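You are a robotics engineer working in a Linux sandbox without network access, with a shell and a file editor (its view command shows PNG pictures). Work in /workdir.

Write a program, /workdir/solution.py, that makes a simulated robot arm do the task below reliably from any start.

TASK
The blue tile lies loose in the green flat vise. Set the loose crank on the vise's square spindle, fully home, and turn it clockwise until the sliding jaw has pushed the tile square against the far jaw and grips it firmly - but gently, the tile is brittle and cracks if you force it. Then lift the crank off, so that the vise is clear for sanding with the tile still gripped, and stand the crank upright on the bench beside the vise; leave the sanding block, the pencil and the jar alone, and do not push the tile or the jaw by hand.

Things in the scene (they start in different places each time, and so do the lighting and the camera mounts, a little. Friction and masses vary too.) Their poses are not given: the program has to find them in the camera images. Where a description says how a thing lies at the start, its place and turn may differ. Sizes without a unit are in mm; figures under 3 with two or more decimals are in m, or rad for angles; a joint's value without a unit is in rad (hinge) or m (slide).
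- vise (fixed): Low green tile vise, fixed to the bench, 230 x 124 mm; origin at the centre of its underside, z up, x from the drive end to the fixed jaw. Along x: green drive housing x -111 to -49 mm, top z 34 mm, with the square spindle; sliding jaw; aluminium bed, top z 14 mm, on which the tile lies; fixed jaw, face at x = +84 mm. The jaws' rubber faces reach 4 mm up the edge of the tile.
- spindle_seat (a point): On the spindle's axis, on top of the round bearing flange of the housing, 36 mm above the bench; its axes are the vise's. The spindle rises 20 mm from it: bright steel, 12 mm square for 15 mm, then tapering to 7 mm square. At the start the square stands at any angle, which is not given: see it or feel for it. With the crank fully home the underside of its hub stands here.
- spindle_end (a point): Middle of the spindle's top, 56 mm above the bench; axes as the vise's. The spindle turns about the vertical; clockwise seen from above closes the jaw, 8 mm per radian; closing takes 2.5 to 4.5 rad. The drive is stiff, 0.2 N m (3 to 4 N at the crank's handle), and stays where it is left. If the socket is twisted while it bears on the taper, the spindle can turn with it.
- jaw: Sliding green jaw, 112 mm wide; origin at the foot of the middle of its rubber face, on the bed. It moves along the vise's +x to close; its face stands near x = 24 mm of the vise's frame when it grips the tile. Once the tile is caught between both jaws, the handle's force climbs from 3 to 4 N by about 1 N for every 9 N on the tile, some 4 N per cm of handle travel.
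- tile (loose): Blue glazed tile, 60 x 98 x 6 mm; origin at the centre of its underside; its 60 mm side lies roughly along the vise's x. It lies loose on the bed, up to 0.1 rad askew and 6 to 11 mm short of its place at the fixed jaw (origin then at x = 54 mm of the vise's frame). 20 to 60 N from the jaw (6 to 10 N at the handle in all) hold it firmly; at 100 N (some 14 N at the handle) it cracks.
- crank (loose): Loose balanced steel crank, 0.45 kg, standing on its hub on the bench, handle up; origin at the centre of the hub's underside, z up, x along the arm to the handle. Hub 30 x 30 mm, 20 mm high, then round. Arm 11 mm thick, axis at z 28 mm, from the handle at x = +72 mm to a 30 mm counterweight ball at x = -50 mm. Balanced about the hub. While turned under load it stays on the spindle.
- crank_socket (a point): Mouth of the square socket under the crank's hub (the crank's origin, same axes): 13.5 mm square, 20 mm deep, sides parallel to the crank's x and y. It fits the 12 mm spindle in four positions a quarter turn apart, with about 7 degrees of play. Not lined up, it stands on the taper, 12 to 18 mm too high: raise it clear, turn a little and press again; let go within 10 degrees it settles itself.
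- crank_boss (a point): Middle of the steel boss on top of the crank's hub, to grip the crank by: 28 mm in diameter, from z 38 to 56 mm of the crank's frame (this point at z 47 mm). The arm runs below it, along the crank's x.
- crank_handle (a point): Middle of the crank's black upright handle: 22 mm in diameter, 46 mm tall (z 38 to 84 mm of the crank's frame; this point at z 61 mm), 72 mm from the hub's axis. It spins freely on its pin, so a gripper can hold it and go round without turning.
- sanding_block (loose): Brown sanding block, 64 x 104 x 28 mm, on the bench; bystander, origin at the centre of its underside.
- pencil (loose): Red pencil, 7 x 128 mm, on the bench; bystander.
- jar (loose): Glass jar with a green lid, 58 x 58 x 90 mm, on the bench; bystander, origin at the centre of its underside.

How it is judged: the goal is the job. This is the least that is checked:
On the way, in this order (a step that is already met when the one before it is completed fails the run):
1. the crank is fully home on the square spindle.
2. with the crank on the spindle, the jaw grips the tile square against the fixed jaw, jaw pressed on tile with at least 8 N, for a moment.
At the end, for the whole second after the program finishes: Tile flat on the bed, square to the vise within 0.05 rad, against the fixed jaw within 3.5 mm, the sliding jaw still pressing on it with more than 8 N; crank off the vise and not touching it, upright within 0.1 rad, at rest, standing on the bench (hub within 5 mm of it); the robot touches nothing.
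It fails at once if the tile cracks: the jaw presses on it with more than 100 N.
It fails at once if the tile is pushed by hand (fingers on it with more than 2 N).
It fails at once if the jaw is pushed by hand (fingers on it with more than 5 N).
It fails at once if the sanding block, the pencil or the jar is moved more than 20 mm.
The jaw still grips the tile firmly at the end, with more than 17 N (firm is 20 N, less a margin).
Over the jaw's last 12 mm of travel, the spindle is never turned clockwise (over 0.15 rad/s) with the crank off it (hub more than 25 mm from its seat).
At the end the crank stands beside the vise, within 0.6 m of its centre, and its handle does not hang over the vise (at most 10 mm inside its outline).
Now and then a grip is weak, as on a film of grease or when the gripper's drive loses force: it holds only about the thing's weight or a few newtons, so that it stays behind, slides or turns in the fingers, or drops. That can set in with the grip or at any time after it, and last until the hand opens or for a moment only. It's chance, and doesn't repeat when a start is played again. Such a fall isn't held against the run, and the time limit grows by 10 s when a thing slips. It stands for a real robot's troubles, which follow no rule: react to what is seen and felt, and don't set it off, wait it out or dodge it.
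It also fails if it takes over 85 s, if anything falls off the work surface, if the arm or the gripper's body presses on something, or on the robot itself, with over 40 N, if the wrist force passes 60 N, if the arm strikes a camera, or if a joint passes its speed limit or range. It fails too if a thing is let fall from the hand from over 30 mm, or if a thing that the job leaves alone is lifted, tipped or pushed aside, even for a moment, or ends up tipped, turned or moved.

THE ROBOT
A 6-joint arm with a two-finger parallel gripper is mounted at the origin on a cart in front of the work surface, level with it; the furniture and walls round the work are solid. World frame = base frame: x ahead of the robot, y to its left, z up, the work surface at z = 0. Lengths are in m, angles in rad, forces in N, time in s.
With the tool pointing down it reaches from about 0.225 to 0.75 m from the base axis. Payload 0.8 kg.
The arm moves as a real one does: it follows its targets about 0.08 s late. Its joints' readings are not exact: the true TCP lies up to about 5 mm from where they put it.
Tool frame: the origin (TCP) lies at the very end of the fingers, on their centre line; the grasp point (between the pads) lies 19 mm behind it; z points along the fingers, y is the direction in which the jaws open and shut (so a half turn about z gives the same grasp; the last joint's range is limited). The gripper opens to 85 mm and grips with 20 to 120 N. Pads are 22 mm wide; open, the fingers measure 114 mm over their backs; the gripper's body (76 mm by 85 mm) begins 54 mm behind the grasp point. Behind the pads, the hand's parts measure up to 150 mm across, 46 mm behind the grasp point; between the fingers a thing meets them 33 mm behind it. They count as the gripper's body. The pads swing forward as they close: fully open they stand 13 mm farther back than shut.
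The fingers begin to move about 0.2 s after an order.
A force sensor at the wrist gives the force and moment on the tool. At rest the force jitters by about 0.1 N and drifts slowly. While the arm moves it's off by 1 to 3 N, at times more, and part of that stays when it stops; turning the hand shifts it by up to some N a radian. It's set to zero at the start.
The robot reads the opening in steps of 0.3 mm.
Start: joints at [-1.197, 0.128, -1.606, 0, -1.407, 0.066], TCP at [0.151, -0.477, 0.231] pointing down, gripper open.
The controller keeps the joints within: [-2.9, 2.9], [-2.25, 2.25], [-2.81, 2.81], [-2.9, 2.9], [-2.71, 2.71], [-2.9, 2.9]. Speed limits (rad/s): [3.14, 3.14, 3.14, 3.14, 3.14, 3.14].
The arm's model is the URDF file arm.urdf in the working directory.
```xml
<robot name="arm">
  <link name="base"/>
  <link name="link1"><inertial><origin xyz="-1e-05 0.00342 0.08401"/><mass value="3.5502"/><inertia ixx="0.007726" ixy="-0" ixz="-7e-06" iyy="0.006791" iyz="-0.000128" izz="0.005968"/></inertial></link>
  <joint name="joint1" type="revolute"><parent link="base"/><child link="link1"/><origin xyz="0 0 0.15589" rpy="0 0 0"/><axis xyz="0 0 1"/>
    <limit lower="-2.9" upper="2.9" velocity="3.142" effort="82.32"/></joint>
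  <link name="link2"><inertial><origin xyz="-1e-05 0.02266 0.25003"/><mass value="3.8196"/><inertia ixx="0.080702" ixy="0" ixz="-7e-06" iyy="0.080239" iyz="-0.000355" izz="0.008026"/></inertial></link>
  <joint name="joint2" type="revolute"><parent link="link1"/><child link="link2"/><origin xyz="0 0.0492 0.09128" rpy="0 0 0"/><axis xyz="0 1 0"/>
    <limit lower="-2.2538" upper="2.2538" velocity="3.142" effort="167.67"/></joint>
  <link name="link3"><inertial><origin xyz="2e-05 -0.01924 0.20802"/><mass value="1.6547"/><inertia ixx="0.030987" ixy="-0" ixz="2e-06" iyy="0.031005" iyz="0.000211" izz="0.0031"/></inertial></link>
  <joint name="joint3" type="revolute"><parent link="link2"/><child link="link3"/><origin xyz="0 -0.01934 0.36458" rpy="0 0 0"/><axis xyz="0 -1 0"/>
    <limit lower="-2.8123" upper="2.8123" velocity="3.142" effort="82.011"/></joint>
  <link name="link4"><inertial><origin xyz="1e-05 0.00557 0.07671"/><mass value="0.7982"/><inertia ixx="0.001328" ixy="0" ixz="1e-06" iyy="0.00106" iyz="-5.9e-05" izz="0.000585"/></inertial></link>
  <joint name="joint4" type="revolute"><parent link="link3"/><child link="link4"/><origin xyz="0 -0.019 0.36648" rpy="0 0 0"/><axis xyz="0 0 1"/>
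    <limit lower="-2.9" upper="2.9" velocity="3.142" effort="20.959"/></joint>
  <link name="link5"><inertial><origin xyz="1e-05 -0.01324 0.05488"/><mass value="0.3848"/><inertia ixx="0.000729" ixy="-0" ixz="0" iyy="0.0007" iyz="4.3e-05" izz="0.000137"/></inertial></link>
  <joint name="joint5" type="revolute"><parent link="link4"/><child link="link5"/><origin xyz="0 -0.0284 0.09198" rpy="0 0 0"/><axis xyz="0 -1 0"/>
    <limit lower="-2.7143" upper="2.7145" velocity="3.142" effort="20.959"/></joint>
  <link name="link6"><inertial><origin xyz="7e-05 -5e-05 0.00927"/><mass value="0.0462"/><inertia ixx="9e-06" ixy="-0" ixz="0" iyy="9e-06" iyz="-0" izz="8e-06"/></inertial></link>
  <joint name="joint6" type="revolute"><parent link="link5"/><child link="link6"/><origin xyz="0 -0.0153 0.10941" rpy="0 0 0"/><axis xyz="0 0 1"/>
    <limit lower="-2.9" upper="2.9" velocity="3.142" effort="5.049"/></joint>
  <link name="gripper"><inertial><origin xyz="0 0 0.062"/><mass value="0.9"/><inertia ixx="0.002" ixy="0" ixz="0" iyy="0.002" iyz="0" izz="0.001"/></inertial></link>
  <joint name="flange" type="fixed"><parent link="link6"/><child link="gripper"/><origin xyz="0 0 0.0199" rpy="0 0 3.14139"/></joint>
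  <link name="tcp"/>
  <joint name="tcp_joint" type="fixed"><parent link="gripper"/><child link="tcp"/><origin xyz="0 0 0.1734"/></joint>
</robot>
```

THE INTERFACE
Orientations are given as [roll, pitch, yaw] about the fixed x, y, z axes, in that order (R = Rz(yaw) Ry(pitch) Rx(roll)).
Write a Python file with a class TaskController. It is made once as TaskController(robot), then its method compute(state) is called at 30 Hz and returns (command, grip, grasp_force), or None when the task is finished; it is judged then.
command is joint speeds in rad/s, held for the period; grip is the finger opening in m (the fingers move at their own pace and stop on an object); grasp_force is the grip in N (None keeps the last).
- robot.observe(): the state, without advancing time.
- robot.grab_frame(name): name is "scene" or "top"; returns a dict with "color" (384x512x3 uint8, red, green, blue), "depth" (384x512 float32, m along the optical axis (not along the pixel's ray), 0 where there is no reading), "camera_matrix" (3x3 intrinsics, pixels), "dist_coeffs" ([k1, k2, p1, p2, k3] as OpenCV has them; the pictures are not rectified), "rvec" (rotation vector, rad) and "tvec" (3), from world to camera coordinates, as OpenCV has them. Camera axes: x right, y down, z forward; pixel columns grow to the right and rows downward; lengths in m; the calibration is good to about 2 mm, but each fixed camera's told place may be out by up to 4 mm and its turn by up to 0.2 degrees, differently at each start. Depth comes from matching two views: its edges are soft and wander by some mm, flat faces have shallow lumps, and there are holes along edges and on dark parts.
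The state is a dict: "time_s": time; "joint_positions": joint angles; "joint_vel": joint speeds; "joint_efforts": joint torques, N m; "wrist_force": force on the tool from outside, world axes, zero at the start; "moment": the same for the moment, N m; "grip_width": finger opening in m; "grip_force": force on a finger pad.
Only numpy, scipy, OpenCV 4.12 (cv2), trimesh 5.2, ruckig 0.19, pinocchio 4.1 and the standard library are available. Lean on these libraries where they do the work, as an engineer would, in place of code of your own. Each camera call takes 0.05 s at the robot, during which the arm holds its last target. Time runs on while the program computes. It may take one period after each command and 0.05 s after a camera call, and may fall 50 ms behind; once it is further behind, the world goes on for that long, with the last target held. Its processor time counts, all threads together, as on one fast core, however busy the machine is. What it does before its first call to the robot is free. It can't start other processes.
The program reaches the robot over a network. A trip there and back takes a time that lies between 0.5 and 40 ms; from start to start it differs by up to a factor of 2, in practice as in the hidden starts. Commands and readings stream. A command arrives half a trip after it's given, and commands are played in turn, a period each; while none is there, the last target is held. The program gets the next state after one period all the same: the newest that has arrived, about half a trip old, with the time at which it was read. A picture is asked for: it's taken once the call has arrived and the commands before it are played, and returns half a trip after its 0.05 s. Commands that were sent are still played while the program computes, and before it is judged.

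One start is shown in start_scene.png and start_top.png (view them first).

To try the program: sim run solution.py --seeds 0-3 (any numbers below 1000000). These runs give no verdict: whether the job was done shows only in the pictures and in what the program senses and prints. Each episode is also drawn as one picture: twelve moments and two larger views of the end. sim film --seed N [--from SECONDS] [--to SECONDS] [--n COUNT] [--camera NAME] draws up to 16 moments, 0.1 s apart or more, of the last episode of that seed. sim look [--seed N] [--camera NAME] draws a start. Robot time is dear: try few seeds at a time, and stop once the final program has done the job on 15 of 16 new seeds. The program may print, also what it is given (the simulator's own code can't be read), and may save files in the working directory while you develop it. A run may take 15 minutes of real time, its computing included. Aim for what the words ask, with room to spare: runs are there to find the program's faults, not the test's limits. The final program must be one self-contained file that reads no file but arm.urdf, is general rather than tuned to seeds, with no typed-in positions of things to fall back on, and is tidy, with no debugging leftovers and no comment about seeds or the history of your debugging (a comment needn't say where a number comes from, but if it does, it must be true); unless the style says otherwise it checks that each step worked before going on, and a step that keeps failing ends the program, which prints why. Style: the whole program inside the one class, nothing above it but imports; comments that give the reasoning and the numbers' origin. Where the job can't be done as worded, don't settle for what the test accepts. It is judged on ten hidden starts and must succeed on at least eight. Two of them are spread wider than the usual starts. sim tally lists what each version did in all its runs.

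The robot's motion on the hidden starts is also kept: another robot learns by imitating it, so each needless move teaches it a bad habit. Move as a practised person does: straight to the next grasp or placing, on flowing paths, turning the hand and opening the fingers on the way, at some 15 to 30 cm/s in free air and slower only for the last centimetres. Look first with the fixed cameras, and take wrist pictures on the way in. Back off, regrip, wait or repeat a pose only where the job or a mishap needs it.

View /workdir/start_scene.png

View /workdir/start_top.png

```bash
cd /workdir; ls -la; sim --help; sim run --help; nproc; python -V; python -c "import matplotlib"
```

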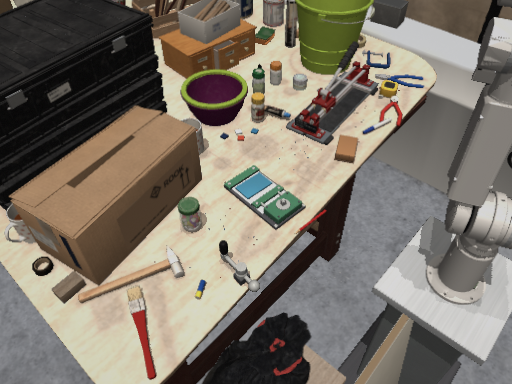

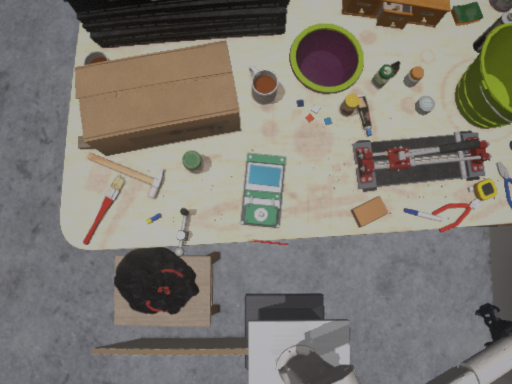

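```text
total 564
drwxr-xr-x  3 agent agent   4096 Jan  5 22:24 .
drwxr-xr-x 23 root  root    4096 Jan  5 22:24 ..
-rw-r--r--  1 agent agent   3029 Jan  1  1970 arm.urdf
drwxr-xr-x  2 agent agent   4096 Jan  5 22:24 pics
-rw-r--r--  1 agent agent 296307 Jan  1  1970 start_scene.png
-rw-r--r--  1 agent agent 259886 Jan  1  1970 start_top.png
usage: sim [-h] {run,look,film,tally} ...

positional arguments:
  {run,look,film,tally}

options:
  -h, --help            show this help message and exit
usage: sim run [-h] [--seeds SEEDS] [--film] program

positional arguments:
  program

options:
  -h, --help     show this help message and exit
  --seeds SEEDS
  --film
4
Python 3.13.15
Traceback (most recent call last):
  File "<string>", line 1, in <module>
    import matplotlib
ModuleNotFoundError: No module named 'matplotlib'
```

```bash
cd /workdir; mkdir -p data; cat > cap.py <<'E'
import numpy as np, pickle, time, os
class TaskController:
    def __init__(s, robot):
        s.r=robot
    def compute(s, st):
        fr={n:[s.r.grab_frame(n) for i in range(4)] for n in ("top","scene")}
        name="data/f_%d.pkl"%time.time_ns()
        pickle.dump((fr,st),open(name,"wb"))
        print(name, st, s.r.observe()['time_s'])
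        return None
E
time sim run cap.py --seeds 0-11; ls data pics; sim look --help; sim film --help
```

```text
seed 0: ran (1.82 s)
  peaks (forces smoothed over 0.04 s; joint_speed as a share of its limit): {'wrist_N': 0.03, 'joint_speed': 0.0}
  printed:
    data/f_1799187881606691668.pkl {'time_s': 0.0, 'joint_positions': array([-1.19732427e+00,  1.28216398e-01, -1.60726472e+00,  1.48417586e-04,
           -1.40699085e+00,  6.58369905e-02]), 'joint_vel': array([ 3.67221947e-04, -4.63803887e-04, -9.27809047e-04, -1.44099916e-04,
            1.88213768e-04,  1.81329550e-05]), 'joint_efforts': array([ 2.17750418e-02, -1.76885790e+01,  1.27096633e+01, -5.40184913e-01,
           -1.34520220e-02,  1.06766718e-02]), 'wrist_force': array([0., 0., 0.]), 'moment': array([-3.34623054e-05, -4.70825328e-04,  2.84807137e-04]), 'grip_force': 0.0, 'grip_width': 0.085484} 0.5167
seed 1: ran (1.86 s)
  peaks (forces smoothed over 0.04 s; joint_speed as a share of its limit): {'wrist_N': 0.03, 'joint_speed': 0.0}
  printed:
    data/f_1799187881600713869.pkl {'time_s': 0.0, 'joint_positions': array([-1.19729498e+00,  1.28243244e-01, -1.60730557e+00,  1.19258993e-04,
           -1.40698257e+00,  6.59144737e-02]), 'joint_vel': array([-0.00011231, -0.00012577, -0.00082553,  0.00011564,  0.00152261,
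            0.00062319]), 'joint_efforts': array([ 2.75373325e-02, -1.77234235e+01,  1.27228149e+01, -5.36238729e-01,
            1.59113290e-02,  2.47927081e-02]), 'wrist_force': array([0., 0., 0.]), 'moment': array([0.00545713, 0.00363788, 0.00205631]), 'grip_force': 0.0, 'grip_width': 0.085484} 0.55
seed 2: ran (1.8 s)
  peaks (forces smoothed over 0.04 s; joint_speed as a share of its limit): {'wrist_N': 0.03, 'joint_speed': 0.0}
  printed:
    data/f_1799187881567148819.pkl {'time_s': 0.0, 'joint_positions': array([-1.19725555e+00,  1.28244247e-01, -1.60728673e+00,  1.45685876e-04,
           -1.40701445e+00,  6.59379750e-02]), 'joint_vel': array([-0.00019879, -0.00055872,  0.0002076 ,  0.0003947 ,  0.0011866 ,
           -0.00049176]), 'joint_efforts': array([ 2.18705001e-02, -1.77468464e+01,  1.27086249e+01, -5.40714640e-01,
           -1.10408970e-02, -1.90931510e-02]), 'wrist_force': array([0., 0., 0.]), 'moment': array([-8.37731873e-05,  7.92802240e-04,  5.97846978e-04]), 'grip_force': 0.0, 'grip_width': 0.085484} 0.5
seed 3: ran (1.82 s)
  peaks (forces smoothed over 0.04 s; joint_speed as a share of its limit): {'wrist_N': 0.03, 'joint_speed': 0.0}
  printed:
    data/f_1799187881761218428.pkl {'time_s': 0.0, 'joint_positions': array([-1.19728396e+00,  1.28238976e-01, -1.60731599e+00,  1.42356862e-04,
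           -1.40694315e+00,  6.58990385e-02]), 'joint_vel': array([-3.12986043e-04,  9.84663644e-05, -1.57486967e-04,  5.32739128e-04,
            6.29430110e-04, -3.28915214e-04]), 'joint_efforts': array([-3.69597180e-04, -1.77861992e+01,  1.27026385e+01, -5.10903178e-01,
            1.49826778e-03, -3.76286573e-03]), 'wrist_force': array([0., 0., 0.]), 'moment': array([-0.0042961 ,  0.00067289,  0.00327502]), 'grip_force': 0.0, 'grip_width': 0.085484} 0.5167
seed 4: ran (1.79 s)
  peaks (forces smoothed over 0.04 s; joint_speed as a share of its limit): {'wrist_N': 0.03, 'joint_speed': 0.0}
  printed:
    data/f_1799187891121644836.pkl {'time_s': 0.0, 'joint_positions': array([-1.19728808e+00,  1.28244477e-01, -1.60729500e+00,  1.65845568e-04,
           -1.40697646e+00,  6.58970417e-02]), 'joint_vel': array([-5.53293362e-05, -8.37996053e-05, -4.30616554e-04, -1.65026142e-04,
            4.46361269e-04,  1.83084368e-04]), 'joint_efforts': array([ 1.72363947e-02, -1.77674636e+01,  1.27025195e+01, -5.30177089e-01,
           -3.48048028e-02, -1.44931893e-02]), 'wrist_force': array([0., 0., 0.]), 'moment': array([ 0.00076209, -0.00142537,  0.00667003]), 'grip_force': 0.0, 'grip_width': 0.085484} 0.4917
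seed 5: ran (1.8 s)
  peaks (forces smoothed over 0.04 s; joint_speed as a share of its limit): {'wrist_N': 0.03, 'joint_speed': 0.0}
  printed:
    data/f_1799187890897484792.pkl {'time_s': 0.0, 'joint_positions': array([-1.19728175e+00,  1.28213416e-01, -1.60730262e+00,  9.76846157e-05,
           -1.40697090e+00,  6.58602338e-02]), 'joint_vel': array([ 2.08888468e-04,  4.83838917e-04, -5.71448662e-04, -4.74417692e-04,
            9.80140086e-04,  7.22995206e-06]), 'joint_efforts': array([ 1.98647742e-02, -1.78161650e+01,  1.26759044e+01, -5.17929706e-01,
           -4.19366611e-02,  1.24187926e-02]), 'wrist_force': array([0., 0., 0.]), 'moment': array([-0.00641918, -0.0022577 , -0.00054765]), 'grip_force': 0.0, 'grip_width': 0.085484} 0.5
seed 6: ran (1.78 s)
  peaks (forces smoothed over 0.04 s; joint_speed as a share of its limit): {'wrist_N': 0.03, 'joint_speed': 0.0}
  printed:
    data/f_1799187891066858885.pkl {'time_s': 0.0, 'joint_positions': array([-1.19732690e+00,  1.28208605e-01, -1.60730368e+00,  1.29789641e-04,
           -1.40702418e+00,  6.59329188e-02]), 'joint_vel': array([-0.00035441,  0.00034986, -0.00018229, -0.00021978,  0.00054426,
            0.00023482]), 'joint_efforts': array([ 8.97357734e-03, -1.77702682e+01,  1.27068668e+01, -5.05275537e-01,
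            1.43897361e-02,  1.19298014e-02]), 'wrist_force': array([0., 0., 0.]), 'moment': array([ 0.00079397, -0.00429582,  0.00296212]), 'grip_force': 0.0, 'grip_width': 0.085484} 0.4833
seed 7: ran (1.82 s)
  peaks (forces smoothed over 0.04 s; joint_speed as a share of its limit): {'wrist_N': 0.03, 'joint_speed': 0.0}
  printed:
    data/f_1799187892235493146.pkl {'time_s': 0.0, 'joint_positions': array([-1.19731617e+00,  1.28245476e-01, -1.60730992e+00,  8.64351467e-05,
           -1.40697623e+00,  6.58697201e-02]), 'joint_vel': array([-0.00025606, -0.00022181, -0.00019674,  0.00020696,  0.00134142,
           -0.0003827 ]), 'joint_efforts': array([ 1.65464168e-02, -1.77403090e+01,  1.26853291e+01, -4.79934218e-01,
           -3.14016216e-02, -3.69059931e-02]), 'wrist_force': array([0., 0., 0.]), 'moment': array([ 0.0050623 , -0.0017645 , -0.00467404]), 'grip_force': 0.0, 'grip_width': 0.085484} 0.5167
seed 8: ran (1.82 s)
  peaks (forces smoothed over 0.04 s; joint_speed as a share of its limit): {'wrist_N': 0.03, 'joint_speed': 0.0}
  printed:
    data/f_1799187899846048527.pkl {'time_s': 0.0, 'joint_positions': array([-1.19729313e+00,  1.28225329e-01, -1.60735589e+00,  1.62179014e-04,
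           -1.40695615e+00,  6.59420795e-02]), 'joint_vel': array([-2.19218220e-04, -2.33477502e-05, -2.00468120e-04,  1.53936802e-04,
            7.80354931e-04,  1.87304756e-04]), 'joint_efforts': array([ 1.25524969e-02, -1.77916374e+01,  1.26632151e+01, -4.80741345e-01,
           -3.80958856e-02, -9.29215501e-03]), 'wrist_force': array([0., 0., 0.]), 'moment': array([-0.00481233,  0.00168538,  0.00102193]), 'grip_force': 0.0, 'grip_width': 0.085484} 0.5083
seed 9: ran (1.82 s)
  peaks (forces smoothed over 0.04 s; joint_speed as a share of its limit): {'wrist_N': 0.03, 'joint_speed': 0.0}
  printed:
    data/f_1799187899647419691.pkl {'time_s': 0.0, 'joint_positions': array([-1.19725788e+00,  1.28201929e-01, -1.60725706e+00,  1.97967437e-04,
           -1.40702272e+00,  6.59184697e-02]), 'joint_vel': array([-0.00047487, -0.00046746, -0.00043763,  0.00010092,  0.00088497,
           -0.00031336]), 'joint_efforts': array([-2.74115734e-04, -1.77529497e+01,  1.27096142e+01, -5.54035492e-01,
           -3.71501709e-02,  3.48869482e-02]), 'wrist_force': array([0., 0., 0.]), 'moment': array([ 0.00104073, -0.00257897, -0.00244023]), 'grip_force': 0.0, 'grip_width': 0.085484} 0.5083
seed 10: ran (1.8 s)
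  peaks (forces smoothed over 0.04 s; joint_speed as a share of its limit): {'wrist_N': 0.03, 'joint_speed': 0.0}
  printed:
    data/f_1799187899068123917.pkl {'time_s': 0.0, 'joint_positions': array([-1.19729536e+00,  1.28273727e-01, -1.60730301e+00,  1.63548832e-04,
           -1.40696808e+00,  6.58747606e-02]), 'joint_vel': array([ 2.45452107e-04, -4.27066800e-05,  1.97017220e-04, -8.91681309e-05,
            9.39615742e-04,  5.14919498e-05]), 'joint_efforts': array([ 5.08515145e-04, -1.77783918e+01,  1.26827138e+01, -5.06374040e-01,
            2.31087730e-02,  1.12018383e-03]), 'wrist_force': array([0., 0., 0.]), 'moment': array([-0.00451905,  0.00290958,  0.00248245]), 'grip_force': 0.0, 'grip_width': 0.085484} 0.4917
seed 11: ran (1.82 s)
  peaks (forces smoothed over 0.04 s; joint_speed as a share of its limit): {'wrist_N': 0.03, 'joint_speed': 0.0}
  printed:
    data/f_1799187900070111491.pkl {'time_s': 0.0, 'joint_positions': array([-1.19725957e+00,  1.28233312e-01, -1.60734425e+00,  6.82679605e-05,
           -1.40696735e+00,  6.59390118e-02]), 'joint_vel': array([ 0.00030646, -0.00043205, -0.00085251, -0.00044072,  0.0006634 ,
           -0.00013904]), 'joint_efforts': array([-2.00947131e-03, -1.77797813e+01,  1.26665881e+01, -4.83464691e-01,
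           -4.48242901e-04, -5.61355869e-02]), 'wrist_force': array([0., 0., 0.]), 'moment': array([ 0.00295706, -0.00546535, -0.00488106]), 'grip_force': 0.0, 'grip_width': 0.085484} 0.5167
12 run
data:
f_1799187881567148819.pkl
f_1799187881600713869.pkl
f_1799187881606691668.pkl
f_1799187881761218428.pkl
f_1799187890897484792.pkl
f_1799187891066858885.pkl
f_1799187891121644836.pkl
f_1799187892235493146.pkl
f_1799187899068123917.pkl
f_1799187899647419691.pkl
f_1799187899846048527.pkl
f_1799187900070111491.pkl

pics:
usage: sim look [-h] [--seed SEED] [--camera CAMERA]

options:
  -h, --help       show this help message and exit
  --seed SEED
  --camera CAMERA
usage: sim film [-h] [--seed SEED] [--from START] [--to STOP] [--n N]
                [--camera CAMERA]

options:
  -h, --help       show this help message and exit
  --seed SEED
  --from START
  --to STOP
  --n N
  --camera CAMERA

real	0m28.289s
user	0m0.021s
sys	0m0.012s
```

```bash
cd /workdir/data; i=0; for s in 81606691668 81600713869 81567148819 81761218428 91121644836 90897484792 91066858885 92235493146 99846048527 99647419691 99068123917 00070111491; do mv f_*$s.pkl s$i.pkl; i=$((i+1)); done; cd ..; ls pics; cat > v.py <<'E'
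import pickle,numpy as np,cv2
np.set_printoptions(precision=4,suppress=True)
F=[pickle.load(open(f'data/s{i}.pkl','rb'))[0] for i in range(12)]
for n in ('top','scene'):
    im=np.vstack([np.hstack([F[r*4+c][n][0]['color'] for c in range(4)]) for r in range(3)])
    cv2.imwrite(f'pics/all_{n}.png',im[...,::-1])
    for f in F[:3]:
        a=f[n][0];b=f[n][1];R=cv2.Rodrigues(a['rvec'])[0]
        print(n,a['camera_matrix'].ravel(),a['dist_coeffs'],-R.T@a['tvec'],R[2])
        m=(a['depth']>0)&(b['depth']>0)
        print(np.std(a['color'].astype(float)-b['color']),np.median(abs(a['depth']-b['depth'])[m]))
E
python v.py
```

View /workdir/pics/all_top.png

View /workdir/pics/all_scene.png

```text
top [442.8583   0.     255.0512   0.     442.8583 196.7559   0.       0.
   1.    ] [-0.155  0.     0.     0.     0.   ] [0.3993 0.1682 1.3728] [ 0.1121 -0.0015 -0.9937]
1.2509674777037654 0.0042276382
top [442.8583   0.     255.0512   0.     442.8583 196.7559   0.       0.
   1.    ] [-0.155  0.     0.     0.     0.   ] [0.4015 0.1568 1.3699] [ 0.0874 -0.0079 -0.9961]
1.3122208291393516 0.0041713715
top [442.8583   0.     255.0512   0.     442.8583 196.7559   0.       0.
   1.    ] [-0.155  0.     0.     0.     0.   ] [0.386  0.1502 1.3965] [ 0.1077  0.0023 -0.9942]
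1.3120453844275484 0.004307747
scene [437.9756   0.     258.479    0.     437.9756 192.7395   0.       0.
   1.    ] [-0.0453  0.      0.      0.      0.    ] [-0.0251  0.7864  0.9762] [ 0.434  -0.5225 -0.7339]
0.5773150198806295 0.003484249
scene [437.9756   0.     258.479    0.     437.9756 192.7395   0.       0.
   1.    ] [-0.0453  0.      0.      0.      0.    ] [-0.0098  0.8043  0.9807] [ 0.452  -0.5077 -0.7334]
0.6150835335578364 0.0035158396
scene [437.9756   0.     258.479    0.     437.9756 192.7395   0.       0.
   1.    ] [-0.0453  0.      0.      0.      0.    ] [-0.0291  0.7845  0.9867] [ 0.4428 -0.5133 -0.7352]
0.628430138394945 0.0034905076
```

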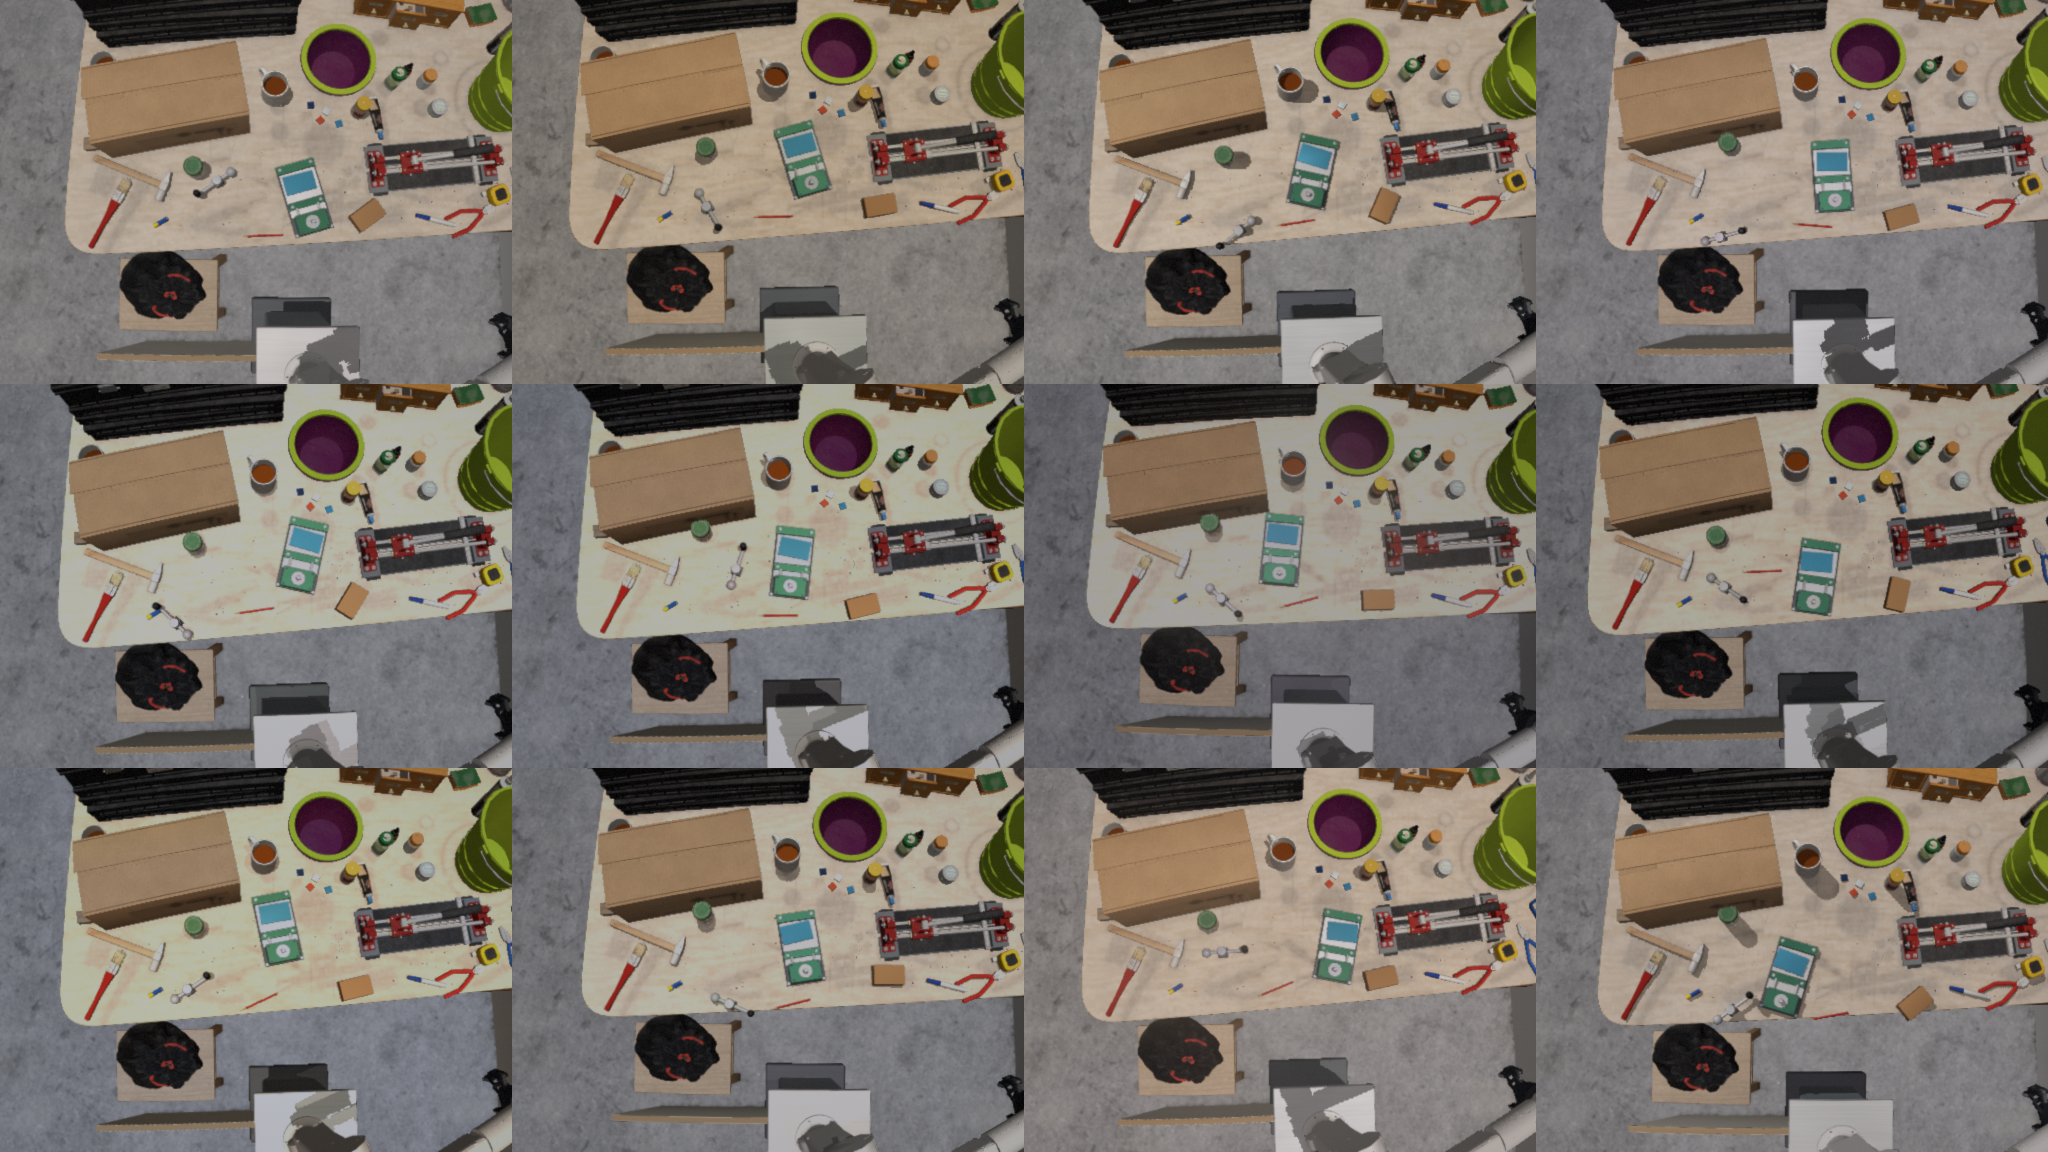

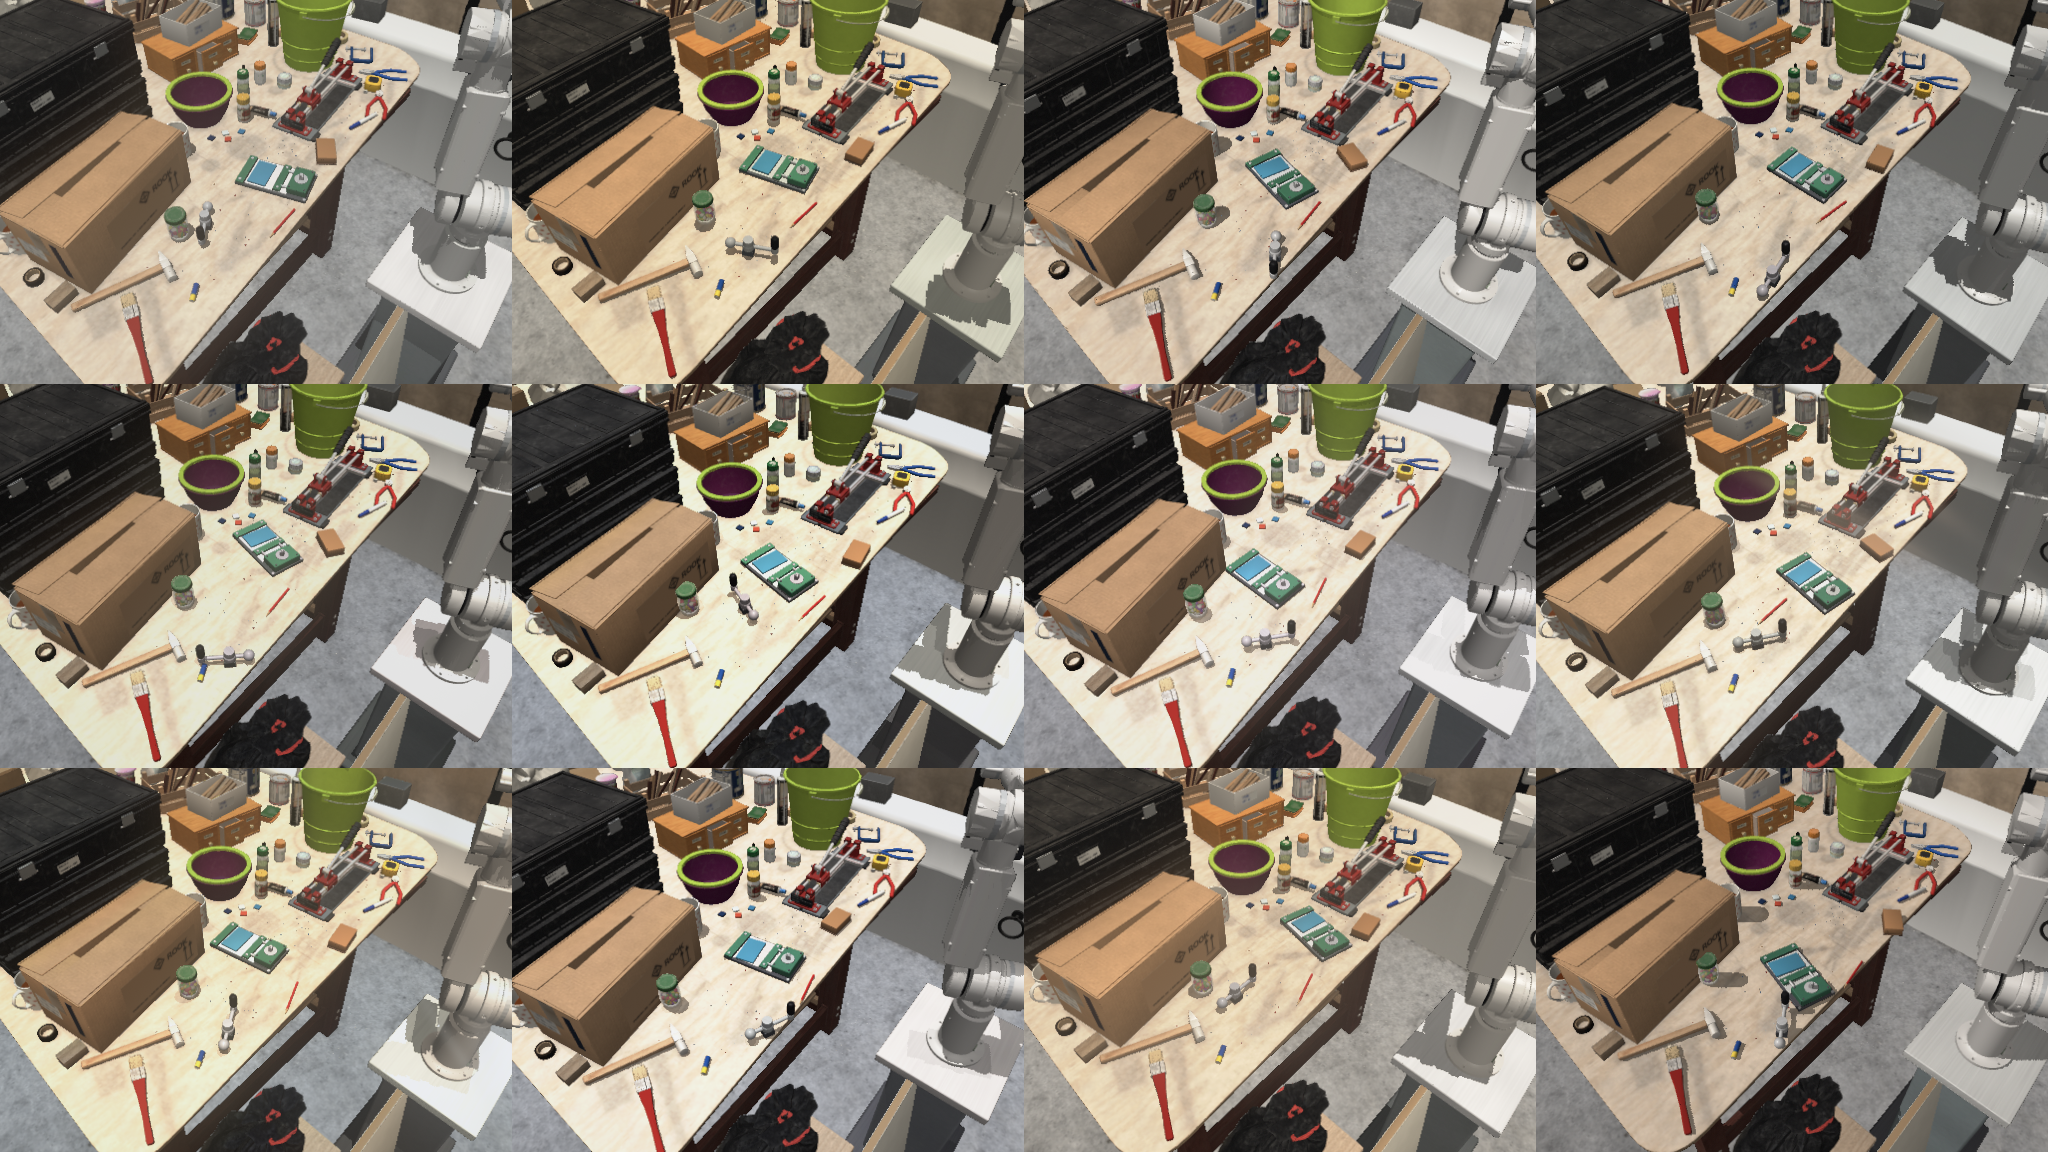

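```bash
cd /workdir; cat > v2.py <<'E'
import pickle,numpy as np,cv2
F=[pickle.load(open(f'data/s{i}.pkl','rb'))[0] for i in range(12)]
def cloud(f,d):
    u,v=np.meshgrid(np.arange(512.),np.arange(384.))
    n=cv2.undistortPoints(np.stack([u,v],-1).reshape(-1,1,2),f['camera_matrix'],f['dist_coeffs']).reshape(384,512,2)
    P=np.dstack([n*d[...,None],d]);R=cv2.Rodrigues(f['rvec'])[0]
    return (P-f['tvec'])@R
rows=[]
for s,cs in [(0,[(305,197),(215,182),(277,178),(204,220)]),(5,[(282,178),(225,182),(267,188),(232,212)])]:
    r=[];r2=[]
    for n,(x,y) in zip(('top','top','scene','scene'),cs):
        f=F[s][n][0]
        r.append(cv2.resize(f['color'][y-45:y+45,x-45:x+45,::-1],None,fx=5.5,fy=5.5,interpolation=cv2.INTER_NEAREST))
        z=cloud(f,f['depth'])[...,2]
        c=cv2.applyColorMap(np.clip((z+.02)/.12*255,0,255).astype(np.uint8),cv2.COLORMAP_TURBO);c[f['depth']==0]=0
        r2.append(cv2.resize(c[y-45:y+45,x-45:x+45],None,fx=5.5,fy=5.5,interpolation=cv2.INTER_NEAREST))
    rows+=[np.hstack(r),np.hstack(r2)]
cv2.imwrite('pics/z.png',np.vstack(rows))
E
python v2.py
```

View /workdir/pics/z.png

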